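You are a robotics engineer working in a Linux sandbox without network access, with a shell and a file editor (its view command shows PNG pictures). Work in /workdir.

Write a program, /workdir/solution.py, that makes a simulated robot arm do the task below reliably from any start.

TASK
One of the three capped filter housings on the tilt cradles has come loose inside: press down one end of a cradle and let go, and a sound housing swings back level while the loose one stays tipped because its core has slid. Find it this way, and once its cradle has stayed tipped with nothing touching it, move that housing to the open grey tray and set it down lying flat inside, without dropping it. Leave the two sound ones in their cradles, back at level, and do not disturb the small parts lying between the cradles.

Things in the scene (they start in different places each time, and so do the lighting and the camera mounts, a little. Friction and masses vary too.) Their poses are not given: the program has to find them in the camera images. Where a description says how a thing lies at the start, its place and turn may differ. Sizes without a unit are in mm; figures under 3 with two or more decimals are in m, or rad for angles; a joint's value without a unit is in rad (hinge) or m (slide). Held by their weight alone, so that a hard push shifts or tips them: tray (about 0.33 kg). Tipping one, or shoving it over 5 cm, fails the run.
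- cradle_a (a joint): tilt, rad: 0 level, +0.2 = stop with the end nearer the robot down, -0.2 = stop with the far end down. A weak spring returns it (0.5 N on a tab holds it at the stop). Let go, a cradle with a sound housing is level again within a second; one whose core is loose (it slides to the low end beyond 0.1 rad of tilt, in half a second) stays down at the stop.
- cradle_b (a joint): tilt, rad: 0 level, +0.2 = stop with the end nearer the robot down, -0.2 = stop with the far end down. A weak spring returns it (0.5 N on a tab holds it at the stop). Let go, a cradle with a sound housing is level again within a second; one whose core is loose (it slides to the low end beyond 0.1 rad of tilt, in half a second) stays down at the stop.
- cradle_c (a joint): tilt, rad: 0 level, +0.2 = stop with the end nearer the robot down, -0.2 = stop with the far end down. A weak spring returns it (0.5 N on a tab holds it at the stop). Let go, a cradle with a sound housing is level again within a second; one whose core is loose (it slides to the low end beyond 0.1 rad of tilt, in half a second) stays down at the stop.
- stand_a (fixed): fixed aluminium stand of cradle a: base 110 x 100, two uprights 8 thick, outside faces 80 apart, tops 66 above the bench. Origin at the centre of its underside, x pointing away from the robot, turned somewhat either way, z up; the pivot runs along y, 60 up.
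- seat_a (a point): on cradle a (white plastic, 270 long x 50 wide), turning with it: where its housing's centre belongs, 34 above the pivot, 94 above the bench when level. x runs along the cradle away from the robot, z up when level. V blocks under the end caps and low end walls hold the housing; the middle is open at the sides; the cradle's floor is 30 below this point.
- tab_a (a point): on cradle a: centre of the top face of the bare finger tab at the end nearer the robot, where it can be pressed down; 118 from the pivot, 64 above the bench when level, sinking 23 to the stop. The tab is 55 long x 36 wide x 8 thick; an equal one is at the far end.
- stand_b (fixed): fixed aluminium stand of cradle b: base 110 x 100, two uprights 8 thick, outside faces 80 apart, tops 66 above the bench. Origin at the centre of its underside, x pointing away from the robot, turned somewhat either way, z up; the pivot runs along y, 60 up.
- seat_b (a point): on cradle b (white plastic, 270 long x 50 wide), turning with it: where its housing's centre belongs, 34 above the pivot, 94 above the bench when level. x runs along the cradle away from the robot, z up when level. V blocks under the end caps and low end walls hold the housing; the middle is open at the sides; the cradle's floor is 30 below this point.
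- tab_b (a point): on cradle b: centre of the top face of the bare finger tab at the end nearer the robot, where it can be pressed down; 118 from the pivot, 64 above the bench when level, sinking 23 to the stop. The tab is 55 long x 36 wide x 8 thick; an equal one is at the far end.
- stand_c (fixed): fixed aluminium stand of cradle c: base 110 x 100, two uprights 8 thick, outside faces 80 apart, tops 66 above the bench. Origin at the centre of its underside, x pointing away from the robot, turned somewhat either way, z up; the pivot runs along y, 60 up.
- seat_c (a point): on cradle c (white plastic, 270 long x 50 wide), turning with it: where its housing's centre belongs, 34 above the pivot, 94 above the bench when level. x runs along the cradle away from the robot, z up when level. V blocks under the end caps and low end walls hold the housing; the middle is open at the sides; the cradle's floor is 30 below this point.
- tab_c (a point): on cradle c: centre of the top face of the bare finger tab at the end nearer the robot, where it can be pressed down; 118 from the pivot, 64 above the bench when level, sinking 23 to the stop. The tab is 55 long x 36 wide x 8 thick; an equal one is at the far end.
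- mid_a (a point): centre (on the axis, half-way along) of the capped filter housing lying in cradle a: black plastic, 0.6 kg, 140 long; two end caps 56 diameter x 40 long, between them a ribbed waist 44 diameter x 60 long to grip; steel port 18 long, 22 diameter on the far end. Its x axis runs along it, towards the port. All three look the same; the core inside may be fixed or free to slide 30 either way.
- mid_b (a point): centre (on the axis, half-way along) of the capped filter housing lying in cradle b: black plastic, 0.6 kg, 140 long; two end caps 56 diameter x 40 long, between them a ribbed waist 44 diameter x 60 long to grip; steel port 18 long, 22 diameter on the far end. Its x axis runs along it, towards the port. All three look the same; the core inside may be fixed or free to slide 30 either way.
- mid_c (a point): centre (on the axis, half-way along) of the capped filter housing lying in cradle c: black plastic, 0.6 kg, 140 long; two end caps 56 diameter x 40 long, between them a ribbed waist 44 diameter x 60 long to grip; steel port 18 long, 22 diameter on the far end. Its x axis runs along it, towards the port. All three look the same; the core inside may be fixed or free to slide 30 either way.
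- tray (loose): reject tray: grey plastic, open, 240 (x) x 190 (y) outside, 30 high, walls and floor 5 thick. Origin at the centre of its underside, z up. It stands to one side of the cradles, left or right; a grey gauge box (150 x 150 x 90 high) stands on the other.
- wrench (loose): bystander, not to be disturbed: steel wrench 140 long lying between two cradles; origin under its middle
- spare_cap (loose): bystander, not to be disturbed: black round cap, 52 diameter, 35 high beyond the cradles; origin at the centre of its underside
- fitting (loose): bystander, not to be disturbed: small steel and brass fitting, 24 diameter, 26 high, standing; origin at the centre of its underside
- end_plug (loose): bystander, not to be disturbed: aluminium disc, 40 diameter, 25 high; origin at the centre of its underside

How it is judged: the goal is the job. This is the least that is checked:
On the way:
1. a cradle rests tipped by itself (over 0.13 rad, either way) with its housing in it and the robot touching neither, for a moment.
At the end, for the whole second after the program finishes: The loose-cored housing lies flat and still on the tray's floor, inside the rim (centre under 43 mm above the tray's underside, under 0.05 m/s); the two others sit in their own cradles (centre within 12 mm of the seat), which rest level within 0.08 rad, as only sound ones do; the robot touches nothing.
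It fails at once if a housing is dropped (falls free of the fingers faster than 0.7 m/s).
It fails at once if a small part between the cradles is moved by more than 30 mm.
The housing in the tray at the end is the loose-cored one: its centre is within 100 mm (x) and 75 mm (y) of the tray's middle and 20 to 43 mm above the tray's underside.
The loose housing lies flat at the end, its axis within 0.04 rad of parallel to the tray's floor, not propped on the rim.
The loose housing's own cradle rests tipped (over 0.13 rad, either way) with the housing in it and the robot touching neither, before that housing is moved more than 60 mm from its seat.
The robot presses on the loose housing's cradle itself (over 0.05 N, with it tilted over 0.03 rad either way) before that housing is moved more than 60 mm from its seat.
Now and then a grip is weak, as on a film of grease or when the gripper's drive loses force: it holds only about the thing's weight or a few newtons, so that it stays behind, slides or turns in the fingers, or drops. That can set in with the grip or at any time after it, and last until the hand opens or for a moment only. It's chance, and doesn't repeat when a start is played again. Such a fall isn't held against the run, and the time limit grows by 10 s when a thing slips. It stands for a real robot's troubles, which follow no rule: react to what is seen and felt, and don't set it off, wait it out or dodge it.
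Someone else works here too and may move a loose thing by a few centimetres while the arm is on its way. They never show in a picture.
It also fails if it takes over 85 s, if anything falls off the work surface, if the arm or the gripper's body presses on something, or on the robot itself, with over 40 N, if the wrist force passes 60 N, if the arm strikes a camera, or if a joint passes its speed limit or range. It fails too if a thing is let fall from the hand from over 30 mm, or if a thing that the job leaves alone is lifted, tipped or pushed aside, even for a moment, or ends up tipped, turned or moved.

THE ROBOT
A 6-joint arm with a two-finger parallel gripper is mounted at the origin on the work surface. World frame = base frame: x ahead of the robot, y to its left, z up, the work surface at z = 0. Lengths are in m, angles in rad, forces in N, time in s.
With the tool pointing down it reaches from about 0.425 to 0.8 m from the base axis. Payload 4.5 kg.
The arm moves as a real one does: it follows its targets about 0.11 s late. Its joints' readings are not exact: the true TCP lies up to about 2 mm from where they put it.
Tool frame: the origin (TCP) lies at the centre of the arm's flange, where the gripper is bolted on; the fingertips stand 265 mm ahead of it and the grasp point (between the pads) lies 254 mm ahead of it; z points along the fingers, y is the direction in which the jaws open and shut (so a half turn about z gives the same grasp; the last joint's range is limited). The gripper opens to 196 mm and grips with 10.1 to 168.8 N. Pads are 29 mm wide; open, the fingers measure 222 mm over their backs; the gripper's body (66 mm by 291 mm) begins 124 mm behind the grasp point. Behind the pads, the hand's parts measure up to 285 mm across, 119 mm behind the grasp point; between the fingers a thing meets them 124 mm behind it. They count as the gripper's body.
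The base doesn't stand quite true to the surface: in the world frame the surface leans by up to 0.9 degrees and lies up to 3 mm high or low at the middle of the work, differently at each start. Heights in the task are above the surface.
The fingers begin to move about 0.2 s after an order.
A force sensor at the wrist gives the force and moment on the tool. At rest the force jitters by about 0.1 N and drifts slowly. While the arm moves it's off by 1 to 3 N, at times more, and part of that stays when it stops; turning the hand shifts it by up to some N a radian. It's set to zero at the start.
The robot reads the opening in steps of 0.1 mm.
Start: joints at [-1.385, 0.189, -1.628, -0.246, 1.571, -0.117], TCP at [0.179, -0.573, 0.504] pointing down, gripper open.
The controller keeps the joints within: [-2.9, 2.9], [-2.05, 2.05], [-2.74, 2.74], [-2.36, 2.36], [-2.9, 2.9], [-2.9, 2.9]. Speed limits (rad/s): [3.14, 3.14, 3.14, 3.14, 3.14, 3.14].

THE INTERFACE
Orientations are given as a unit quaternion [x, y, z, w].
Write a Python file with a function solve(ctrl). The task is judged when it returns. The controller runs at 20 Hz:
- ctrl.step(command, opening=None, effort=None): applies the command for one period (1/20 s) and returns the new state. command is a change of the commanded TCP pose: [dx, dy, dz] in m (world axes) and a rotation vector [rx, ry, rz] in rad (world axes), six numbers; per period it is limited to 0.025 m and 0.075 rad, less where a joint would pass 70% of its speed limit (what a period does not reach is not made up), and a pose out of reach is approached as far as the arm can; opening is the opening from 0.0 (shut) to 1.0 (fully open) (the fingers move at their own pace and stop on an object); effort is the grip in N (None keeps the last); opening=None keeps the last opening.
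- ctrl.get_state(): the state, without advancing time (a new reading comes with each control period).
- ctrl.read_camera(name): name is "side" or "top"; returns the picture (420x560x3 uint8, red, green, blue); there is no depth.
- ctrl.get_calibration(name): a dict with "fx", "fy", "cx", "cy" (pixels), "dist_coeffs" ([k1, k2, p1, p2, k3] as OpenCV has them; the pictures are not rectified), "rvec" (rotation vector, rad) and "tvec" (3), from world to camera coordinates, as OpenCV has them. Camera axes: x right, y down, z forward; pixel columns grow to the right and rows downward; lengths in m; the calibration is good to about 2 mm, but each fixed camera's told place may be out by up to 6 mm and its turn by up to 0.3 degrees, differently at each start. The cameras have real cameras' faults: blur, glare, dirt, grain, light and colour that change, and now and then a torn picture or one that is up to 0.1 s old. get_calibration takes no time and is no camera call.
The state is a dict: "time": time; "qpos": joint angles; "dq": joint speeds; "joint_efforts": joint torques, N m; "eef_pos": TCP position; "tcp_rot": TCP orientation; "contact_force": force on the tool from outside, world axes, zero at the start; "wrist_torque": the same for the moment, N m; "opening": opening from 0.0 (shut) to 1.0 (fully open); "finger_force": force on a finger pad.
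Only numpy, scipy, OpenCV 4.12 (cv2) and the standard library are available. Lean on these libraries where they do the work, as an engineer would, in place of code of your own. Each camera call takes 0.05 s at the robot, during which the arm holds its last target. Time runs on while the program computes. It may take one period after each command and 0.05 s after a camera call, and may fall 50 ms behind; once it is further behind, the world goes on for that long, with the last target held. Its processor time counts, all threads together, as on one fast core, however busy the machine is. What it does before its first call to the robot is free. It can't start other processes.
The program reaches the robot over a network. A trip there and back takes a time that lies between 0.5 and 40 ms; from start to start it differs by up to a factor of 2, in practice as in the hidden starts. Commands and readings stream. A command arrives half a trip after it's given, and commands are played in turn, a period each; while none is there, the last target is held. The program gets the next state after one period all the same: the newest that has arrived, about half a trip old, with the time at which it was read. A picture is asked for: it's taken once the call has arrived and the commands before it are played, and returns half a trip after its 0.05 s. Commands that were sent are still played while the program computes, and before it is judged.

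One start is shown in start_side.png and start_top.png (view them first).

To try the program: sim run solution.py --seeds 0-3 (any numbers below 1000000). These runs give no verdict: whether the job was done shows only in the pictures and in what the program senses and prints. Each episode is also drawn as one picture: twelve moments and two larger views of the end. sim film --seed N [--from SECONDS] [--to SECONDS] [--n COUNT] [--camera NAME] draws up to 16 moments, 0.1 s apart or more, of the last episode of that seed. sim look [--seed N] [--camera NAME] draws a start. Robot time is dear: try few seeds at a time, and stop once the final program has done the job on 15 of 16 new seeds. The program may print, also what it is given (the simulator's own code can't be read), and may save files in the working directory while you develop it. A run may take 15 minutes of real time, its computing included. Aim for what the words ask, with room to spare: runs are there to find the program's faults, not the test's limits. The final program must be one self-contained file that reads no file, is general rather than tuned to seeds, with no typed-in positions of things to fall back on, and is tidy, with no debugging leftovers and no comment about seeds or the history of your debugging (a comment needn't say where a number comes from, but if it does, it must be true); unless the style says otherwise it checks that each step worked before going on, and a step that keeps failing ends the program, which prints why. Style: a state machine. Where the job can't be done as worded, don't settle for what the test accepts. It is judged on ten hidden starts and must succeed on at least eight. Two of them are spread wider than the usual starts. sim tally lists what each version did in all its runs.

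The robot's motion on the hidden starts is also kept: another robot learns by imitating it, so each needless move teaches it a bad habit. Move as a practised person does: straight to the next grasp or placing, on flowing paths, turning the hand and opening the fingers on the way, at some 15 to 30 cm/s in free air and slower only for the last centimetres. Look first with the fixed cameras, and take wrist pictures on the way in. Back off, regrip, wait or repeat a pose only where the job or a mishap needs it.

View /workdir/start_side.png

View /workdir/start_top.png

```bash
cd /workdir; ls -la; sim --help; sim run --help; sim look --help; sim film --help; nproc; python3 -V
```

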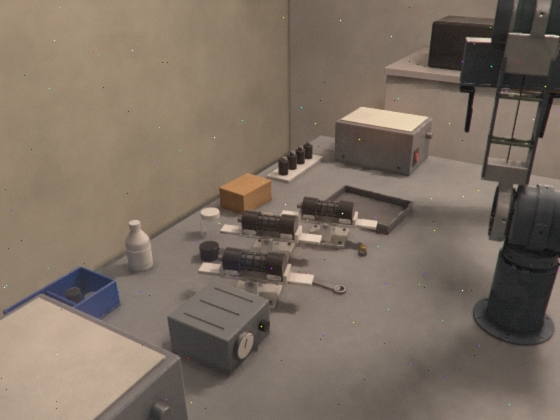

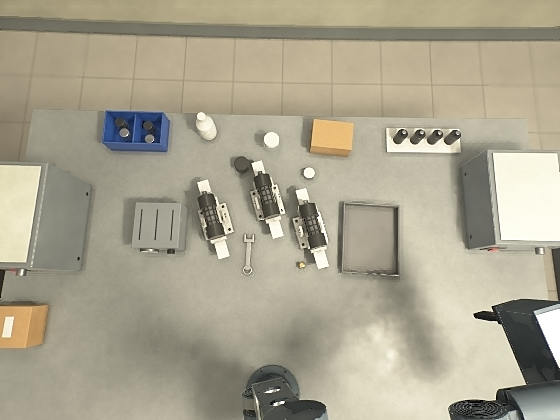

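```text
total 560
drwxr-xr-x  3 agent agent   4096 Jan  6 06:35 .
drwxr-xr-x 23 root  root    4096 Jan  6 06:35 ..
drwxr-xr-x  2 agent agent   4096 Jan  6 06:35 pics
-rw-r--r--  1 agent agent 297867 Jan  1  1970 start_side.png
-rw-r--r--  1 agent agent 260192 Jan  1  1970 start_top.png
usage: sim [-h] {run,look,film,tally} ...

positional arguments:
  {run,look,film,tally}

options:
  -h, --help            show this help message and exit
usage: sim run [-h] [--seeds SEEDS] [--film] program

positional arguments:
  program

options:
  -h, --help     show this help message and exit
  --seeds SEEDS
  --film
usage: sim look [-h] [--seed SEED] [--camera CAMERA]

options:
  -h, --help       show this help message and exit
  --seed SEED
  --camera CAMERA
usage: sim film [-h] [--seed SEED] [--from START] [--to STOP] [--n N]
                [--camera CAMERA]

options:
  -h, --help       show this help message and exit
  --seed SEED
  --from START
  --to STOP
  --n N
  --camera CAMERA
4
Python 3.13.15
```

```bash
cd /workdir; mkdir -p data; cat > cap.py <<'E'
import numpy as np, pickle, time, os
def solve(ctrl):
    d={'state':ctrl.get_state()}
    for n in ('top','side'):
        d[n+'_cal']=ctrl.get_calibration(n)
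        d[n]=[ctrl.read_camera(n) for _ in range(4)]
    d['state2']=ctrl.get_state()
    print(d['state'],d['state2']['time'],d['top_cal'],d['side_cal'])
    pickle.dump(d,open('/workdir/data/c_%d.pkl'%time.time_ns(),'wb'))
E
time sim run cap.py --seeds 0-3; ls data pics; sim look --seed 5; sim tally
```

```text
seed 0: ran (1.74 s)
  peaks (forces smoothed over 0.04 s; joint_speed as a share of its limit): {'wrist_N': 0.03, 'joint_speed': 0.0}
  printed:
    {'time': 0.0, 'qpos': array([-1.38500139,  0.1892776 , -1.6280223 , -0.24561585,  1.57080136,
           -0.11700578]), 'dq': array([ 0.00053827, -0.00037931, -0.00069299, -0.0004487 , -0.00100717,
           -0.00015129]), 'joint_efforts': array([-8.57692428e-02, -3.69811155e+01,  3.14579038e+01, -8.25025846e+00,
           -1.36088362e-02,  6.11126689e-03]), 'eef_pos': array([ 0.17894893, -0.57278265,  0.50340624]), 'tcp_rot': array([ 8.05665694e-01, -5.92370317e-01, -3.22746457e-04, -3.04720821e-04]), 'contact_force': array([0., 0., 0.]), 'wrist_torque': array([-3.83993669e-05, -5.40291360e-04,  3.26827863e-04]), 'finger_force': 0.0, 'opening': 1.0002748091603053} 0.4417 {'fx': 348.59999999999997, 'fy': 348.59999999999997, 'cx': 278.1875, 'cy': 216.5, 'dist_coeffs': array([0.0368, 0.    , 0.    , 0.    , 0.    ]), 'rvec': array([ 2.1107206 , -2.1275053 ,  0.19552679]), 'tvec': array([-0.00808507,  0.56613332,  1.12013039])} {'fx': 529.4333333333334, 'fy': 529.4333333333334, 'cx': 294.20000000000005, 'cy': 221.98333333333332, 'dist_coeffs': array([-0.0024,  0.    ,  0.    ,  0.    ,  0.    ]), 'rvec': array([ 0.65728856, -2.41804121,  1.43542224]), 'tvec': array([0.4791598 , 0.214412  , 1.19730521])}
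seed 1: ran (1.72 s)
  peaks (forces smoothed over 0.04 s; joint_speed as a share of its limit): {'wrist_N': 0.04, 'joint_speed': 0.0}
  printed:
    {'time': 0.0, 'qpos': array([-1.38500461,  0.18888327, -1.62877235, -0.24562316,  1.57079619,
           -0.11699838]), 'dq': array([-7.09930262e-05, -6.44790293e-04, -1.43265491e-03, -7.67045770e-04,
            1.26654401e-03,  9.59335815e-04]), 'joint_efforts': array([ 4.80894735e-01, -4.27506373e+01,  2.92555803e+01, -8.22216383e+00,
            4.91204284e-02,  1.43552844e-02]), 'eef_pos': array([ 0.17891171, -0.57259644,  0.50324862]), 'tcp_rot': array([ 8.05662475e-01, -5.92374539e-01, -4.51857538e-04, -4.21703105e-04]), 'contact_force': array([0., 0., 0.]), 'wrist_torque': array([0.00626228, 0.00417462, 0.0023597 ]), 'finger_force': 0.0, 'opening': 1.0002748091603053} 0.425 {'fx': 348.59999999999997, 'fy': 348.59999999999997, 'cx': 278.1875, 'cy': 216.5, 'dist_coeffs': array([0.0368, 0.    , 0.    , 0.    , 0.    ]), 'rvec': array([ 2.10158445, -2.14444373,  0.19610947]), 'tvec': array([0.01432155, 0.56283239, 1.14339425])} {'fx': 529.4333333333334, 'fy': 529.4333333333334, 'cx': 294.20000000000005, 'cy': 221.98333333333332, 'dist_coeffs': array([-0.0024,  0.    ,  0.    ,  0.    ,  0.    ]), 'rvec': array([ 0.61465113, -2.4290349 ,  1.42613301]), 'tvec': array([0.49076342, 0.19621249, 1.22003218])}
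seed 2: ran (1.74 s)
  peaks (forces smoothed over 0.04 s; joint_speed as a share of its limit): {'wrist_N': 0.04, 'joint_speed': 0.0}
  printed:
    {'time': 0.0, 'qpos': array([-1.3849931 ,  0.18888887, -1.62802273, -0.24561617,  1.5708005 ,
           -0.11699603]), 'dq': array([-0.00015987, -0.0011547 ,  0.00166661,  0.00072273,  0.00033678,
           -0.0007018 ]), 'joint_efforts': array([-2.19158841e-01, -4.24585403e+01,  3.14398857e+01, -8.25900808e+00,
           -2.31699589e-02, -1.11587972e-02]), 'eef_pos': array([ 0.17893646, -0.57268979,  0.50363774]), 'tcp_rot': array([ 8.05665314e-01, -5.92370948e-01, -1.81003093e-04, -1.71812137e-04]), 'contact_force': array([0., 0., 0.]), 'wrist_torque': array([-9.61331657e-05,  9.09773062e-04,  6.86053909e-04]), 'finger_force': 0.0, 'opening': 1.0002748091603053} 0.4417 {'fx': 348.59999999999997, 'fy': 348.59999999999997, 'cx': 278.1875, 'cy': 216.5, 'dist_coeffs': array([0.0368, 0.    , 0.    , 0.    , 0.    ]), 'rvec': array([ 2.14235313, -2.10828328,  0.2264758 ]), 'tvec': array([-0.02013149,  0.56811781,  1.14043577])} {'fx': 529.4333333333334, 'fy': 529.4333333333334, 'cx': 294.20000000000005, 'cy': 221.98333333333332, 'dist_coeffs': array([-0.0024,  0.    ,  0.    ,  0.    ,  0.    ]), 'rvec': array([ 0.6429822 , -2.42209529,  1.41370284]), 'tvec': array([0.49250611, 0.2151522 , 1.22800158])}
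seed 3: ran (1.72 s)
  peaks (forces smoothed over 0.04 s; joint_speed as a share of its limit): {'wrist_N': 0.03, 'joint_speed': 0.0}
  printed:
    {'time': 0.0, 'qpos': array([-1.38499209,  0.18928254, -1.62802722, -0.24561711,  1.57081222,
           -0.11700001]), 'dq': array([-3.47845694e-04,  6.11752160e-04, -2.02497781e-04,  1.00218462e-03,
           -4.95041395e-05, -4.68648505e-04]), 'joint_efforts': array([-5.80518154e-01, -3.72652244e+01,  3.13923002e+01, -8.21293647e+00,
           -5.25355524e-02, -2.32528539e-03]), 'eef_pos': array([ 0.17895493, -0.57278149,  0.50340099]), 'tcp_rot': array([ 8.05666732e-01, -5.92368902e-01, -3.22185382e-04, -3.11615957e-04]), 'contact_force': array([0., 0., 0.]), 'wrist_torque': array([-0.00492995,  0.00077217,  0.00375822]), 'finger_force': 0.0, 'opening': 1.0002748091603053} 0.425 {'fx': 348.59999999999997, 'fy': 348.59999999999997, 'cx': 278.1875, 'cy': 216.5, 'dist_coeffs': array([0.0368, 0.    , 0.    , 0.    , 0.    ]), 'rvec': array([ 2.14591819, -2.09855121,  0.17662806]), 'tvec': array([0.00196578, 0.5451447 , 1.14737463])} {'fx': 529.4333333333334, 'fy': 529.4333333333334, 'cx': 294.20000000000005, 'cy': 221.98333333333332, 'dist_coeffs': array([-0.0024,  0.    ,  0.    ,  0.    ,  0.    ]), 'rvec': array([ 0.62210277, -2.38819394,  1.46791672]), 'tvec': array([0.46695259, 0.21321422, 1.21685445])}
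4 run
data:
c_1799217370020774645.pkl
c_1799217370238729055.pkl
c_1799217370795307736.pkl
c_1799217371020743739.pkl

pics:
picture: /workdir/pics/look_1.png
version 1, cap.py: 4 runs, on seeds 0-3; peak wrist force 0 N, highest fall 0 mm, largest shift of a thing to be left alone 0 mm
The program as it stands hasn't run.

real	0m17.084s
user	0m0.058s
sys	0m0.008s
```

```bash
cd /workdir; cat > v.py <<'E'
import pickle,glob,cv2,numpy as np
fs=sorted(glob.glob('data/c_*.pkl'))
T=[];S=[]
for f in fs[:4]:
    d=pickle.load(open(f,'rb'))
    for n in('top','side'):
        c=d[n+'_cal'];R=cv2.Rodrigues(c['rvec'])[0];print(n,-R.T@c['tvec'])
    T.append(cv2.resize(d['top'][0][130:310,110:430],None,fx=3,fy=3,interpolation=cv2.INTER_CUBIC))
    S.append(cv2.resize(d['side'][0][170:380,130:450],None,fx=3,fy=3,interpolation=cv2.INTER_CUBIC))
g=lambda L:np.vstack([np.hstack(L[:2]),np.hstack(L[2:])])[...,::-1]
cv2.imwrite('t.png',g(T));cv2.imwrite('s.png',g(S))
E
python3 v.py; python3 -c "import cv2;print(cv2.imread('pics/look_1.png').shape)"
```

View /workdir/t.png

View /workdir/s.png

View /workdir/pics/look_1.png

```text
top [ 0.3328103  -0.00305989  1.22592133]
side [-0.08140126  1.09042216  0.74067073]
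top [ 0.34446143 -0.01855977  1.20675857]
side [-0.04967395  1.06348366  0.75871036]
top [0.34188285 0.00309677 1.22777943]
side [-0.04080349  1.08473736  0.76779329]
top [0.33482666 0.00624316 1.22947509]
side [-0.05610144  1.07984514  0.79222958]
(420, 560, 3)
```

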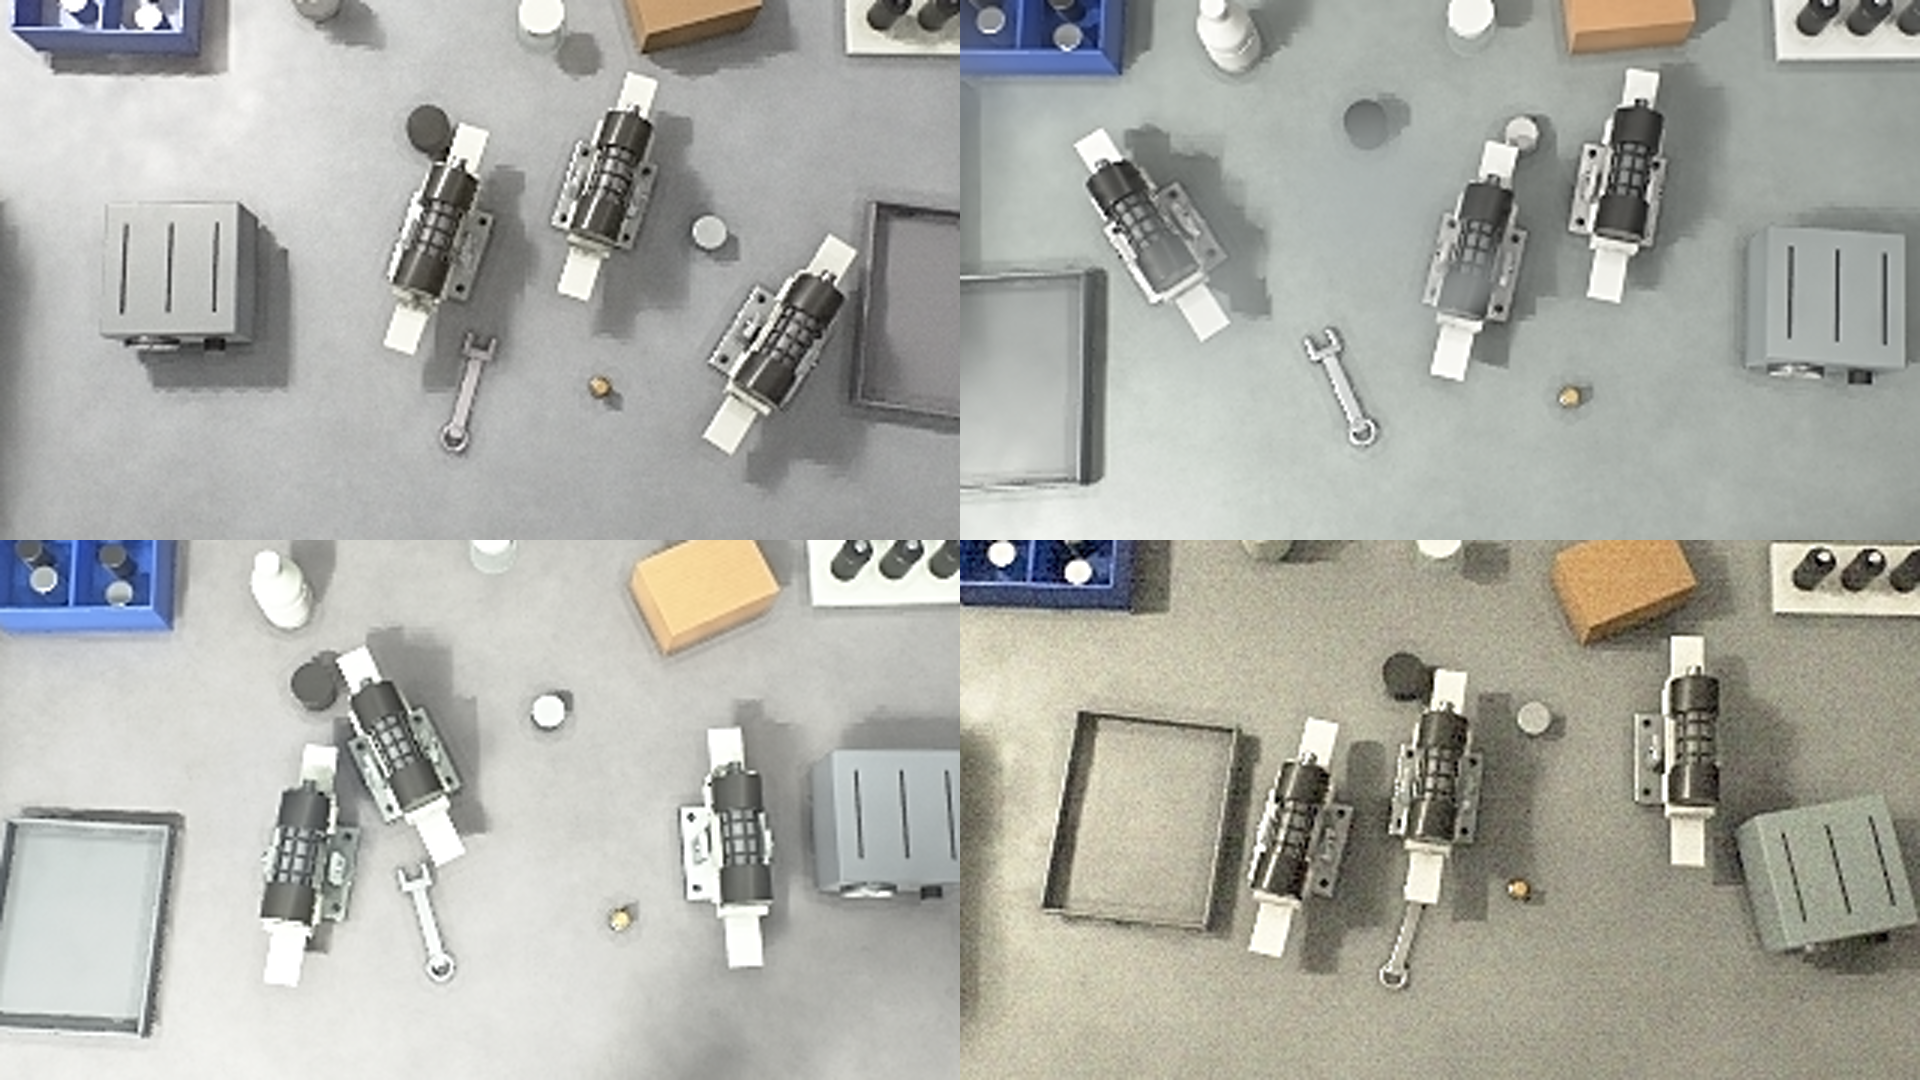

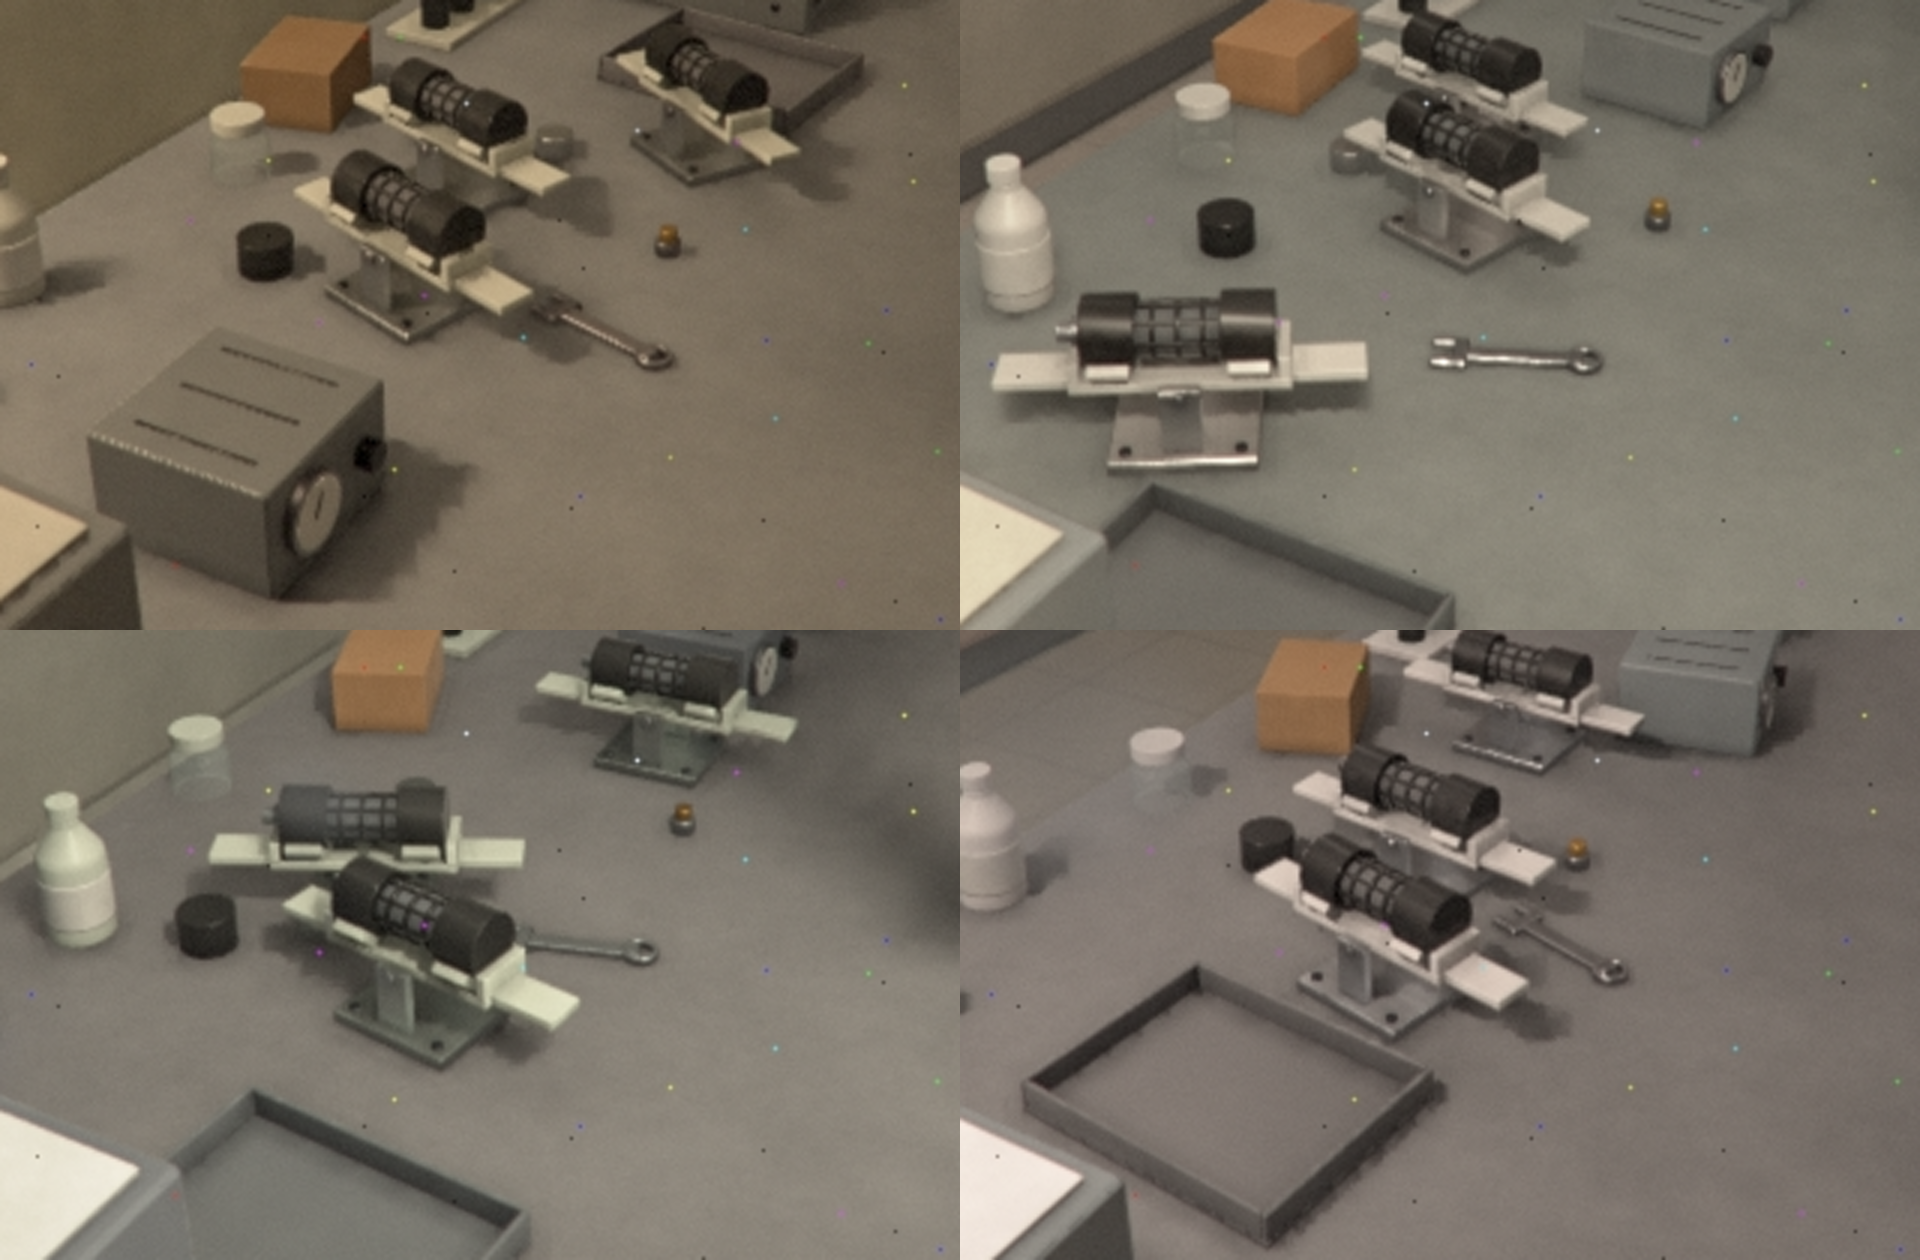

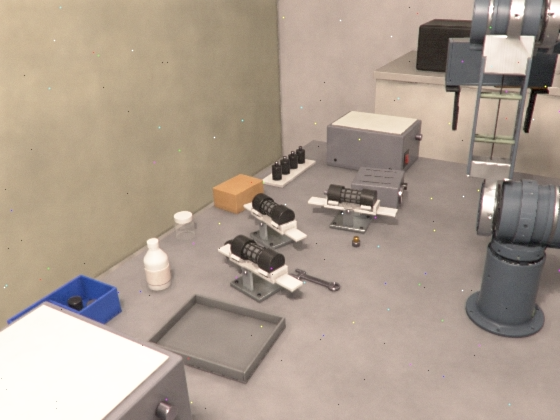

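```bash
cd /workdir; sed -i '/print(/d' cap.py; for s in 4 5 6 7 8 9 10 11 12 13 14 15; do sim run cap.py --seeds $s >/dev/null; done; cat > v.py <<'E'
import pickle,glob,cv2,numpy as np
fs=sorted(glob.glob('data/c_*.pkl'))
D=[pickle.load(open(f,'rb')) for f in fs[4:]]
g=lambda L:np.vstack([np.hstack(L[i:i+3]) for i in range(0,12,3)])[...,::-1]
cv2.imwrite('t.png',g([cv2.resize(d['top'][0][100:330,40:520],None,fx=1.35,fy=1.35,interpolation=cv2.INTER_CUBIC) for d in D]))
cv2.imwrite('s.png',g([cv2.resize(d['side'][0][130:420,60:500],None,fx=1.35,fy=1.35,interpolation=cv2.INTER_CUBIC) for d in D]))
d=pickle.load(open(fs[1],'rb'))
im=np.mean(d['side'],0).astype(np.uint8)
cv2.imwrite('z.png',cv2.resize(im[250:340,130:280],None,fx=10,fy=10,interpolation=cv2.INTER_CUBIC)[...,::-1])
E
python3 v.py
```

View /workdir/t.png

View /workdir/s.png

View /workdir/z.png

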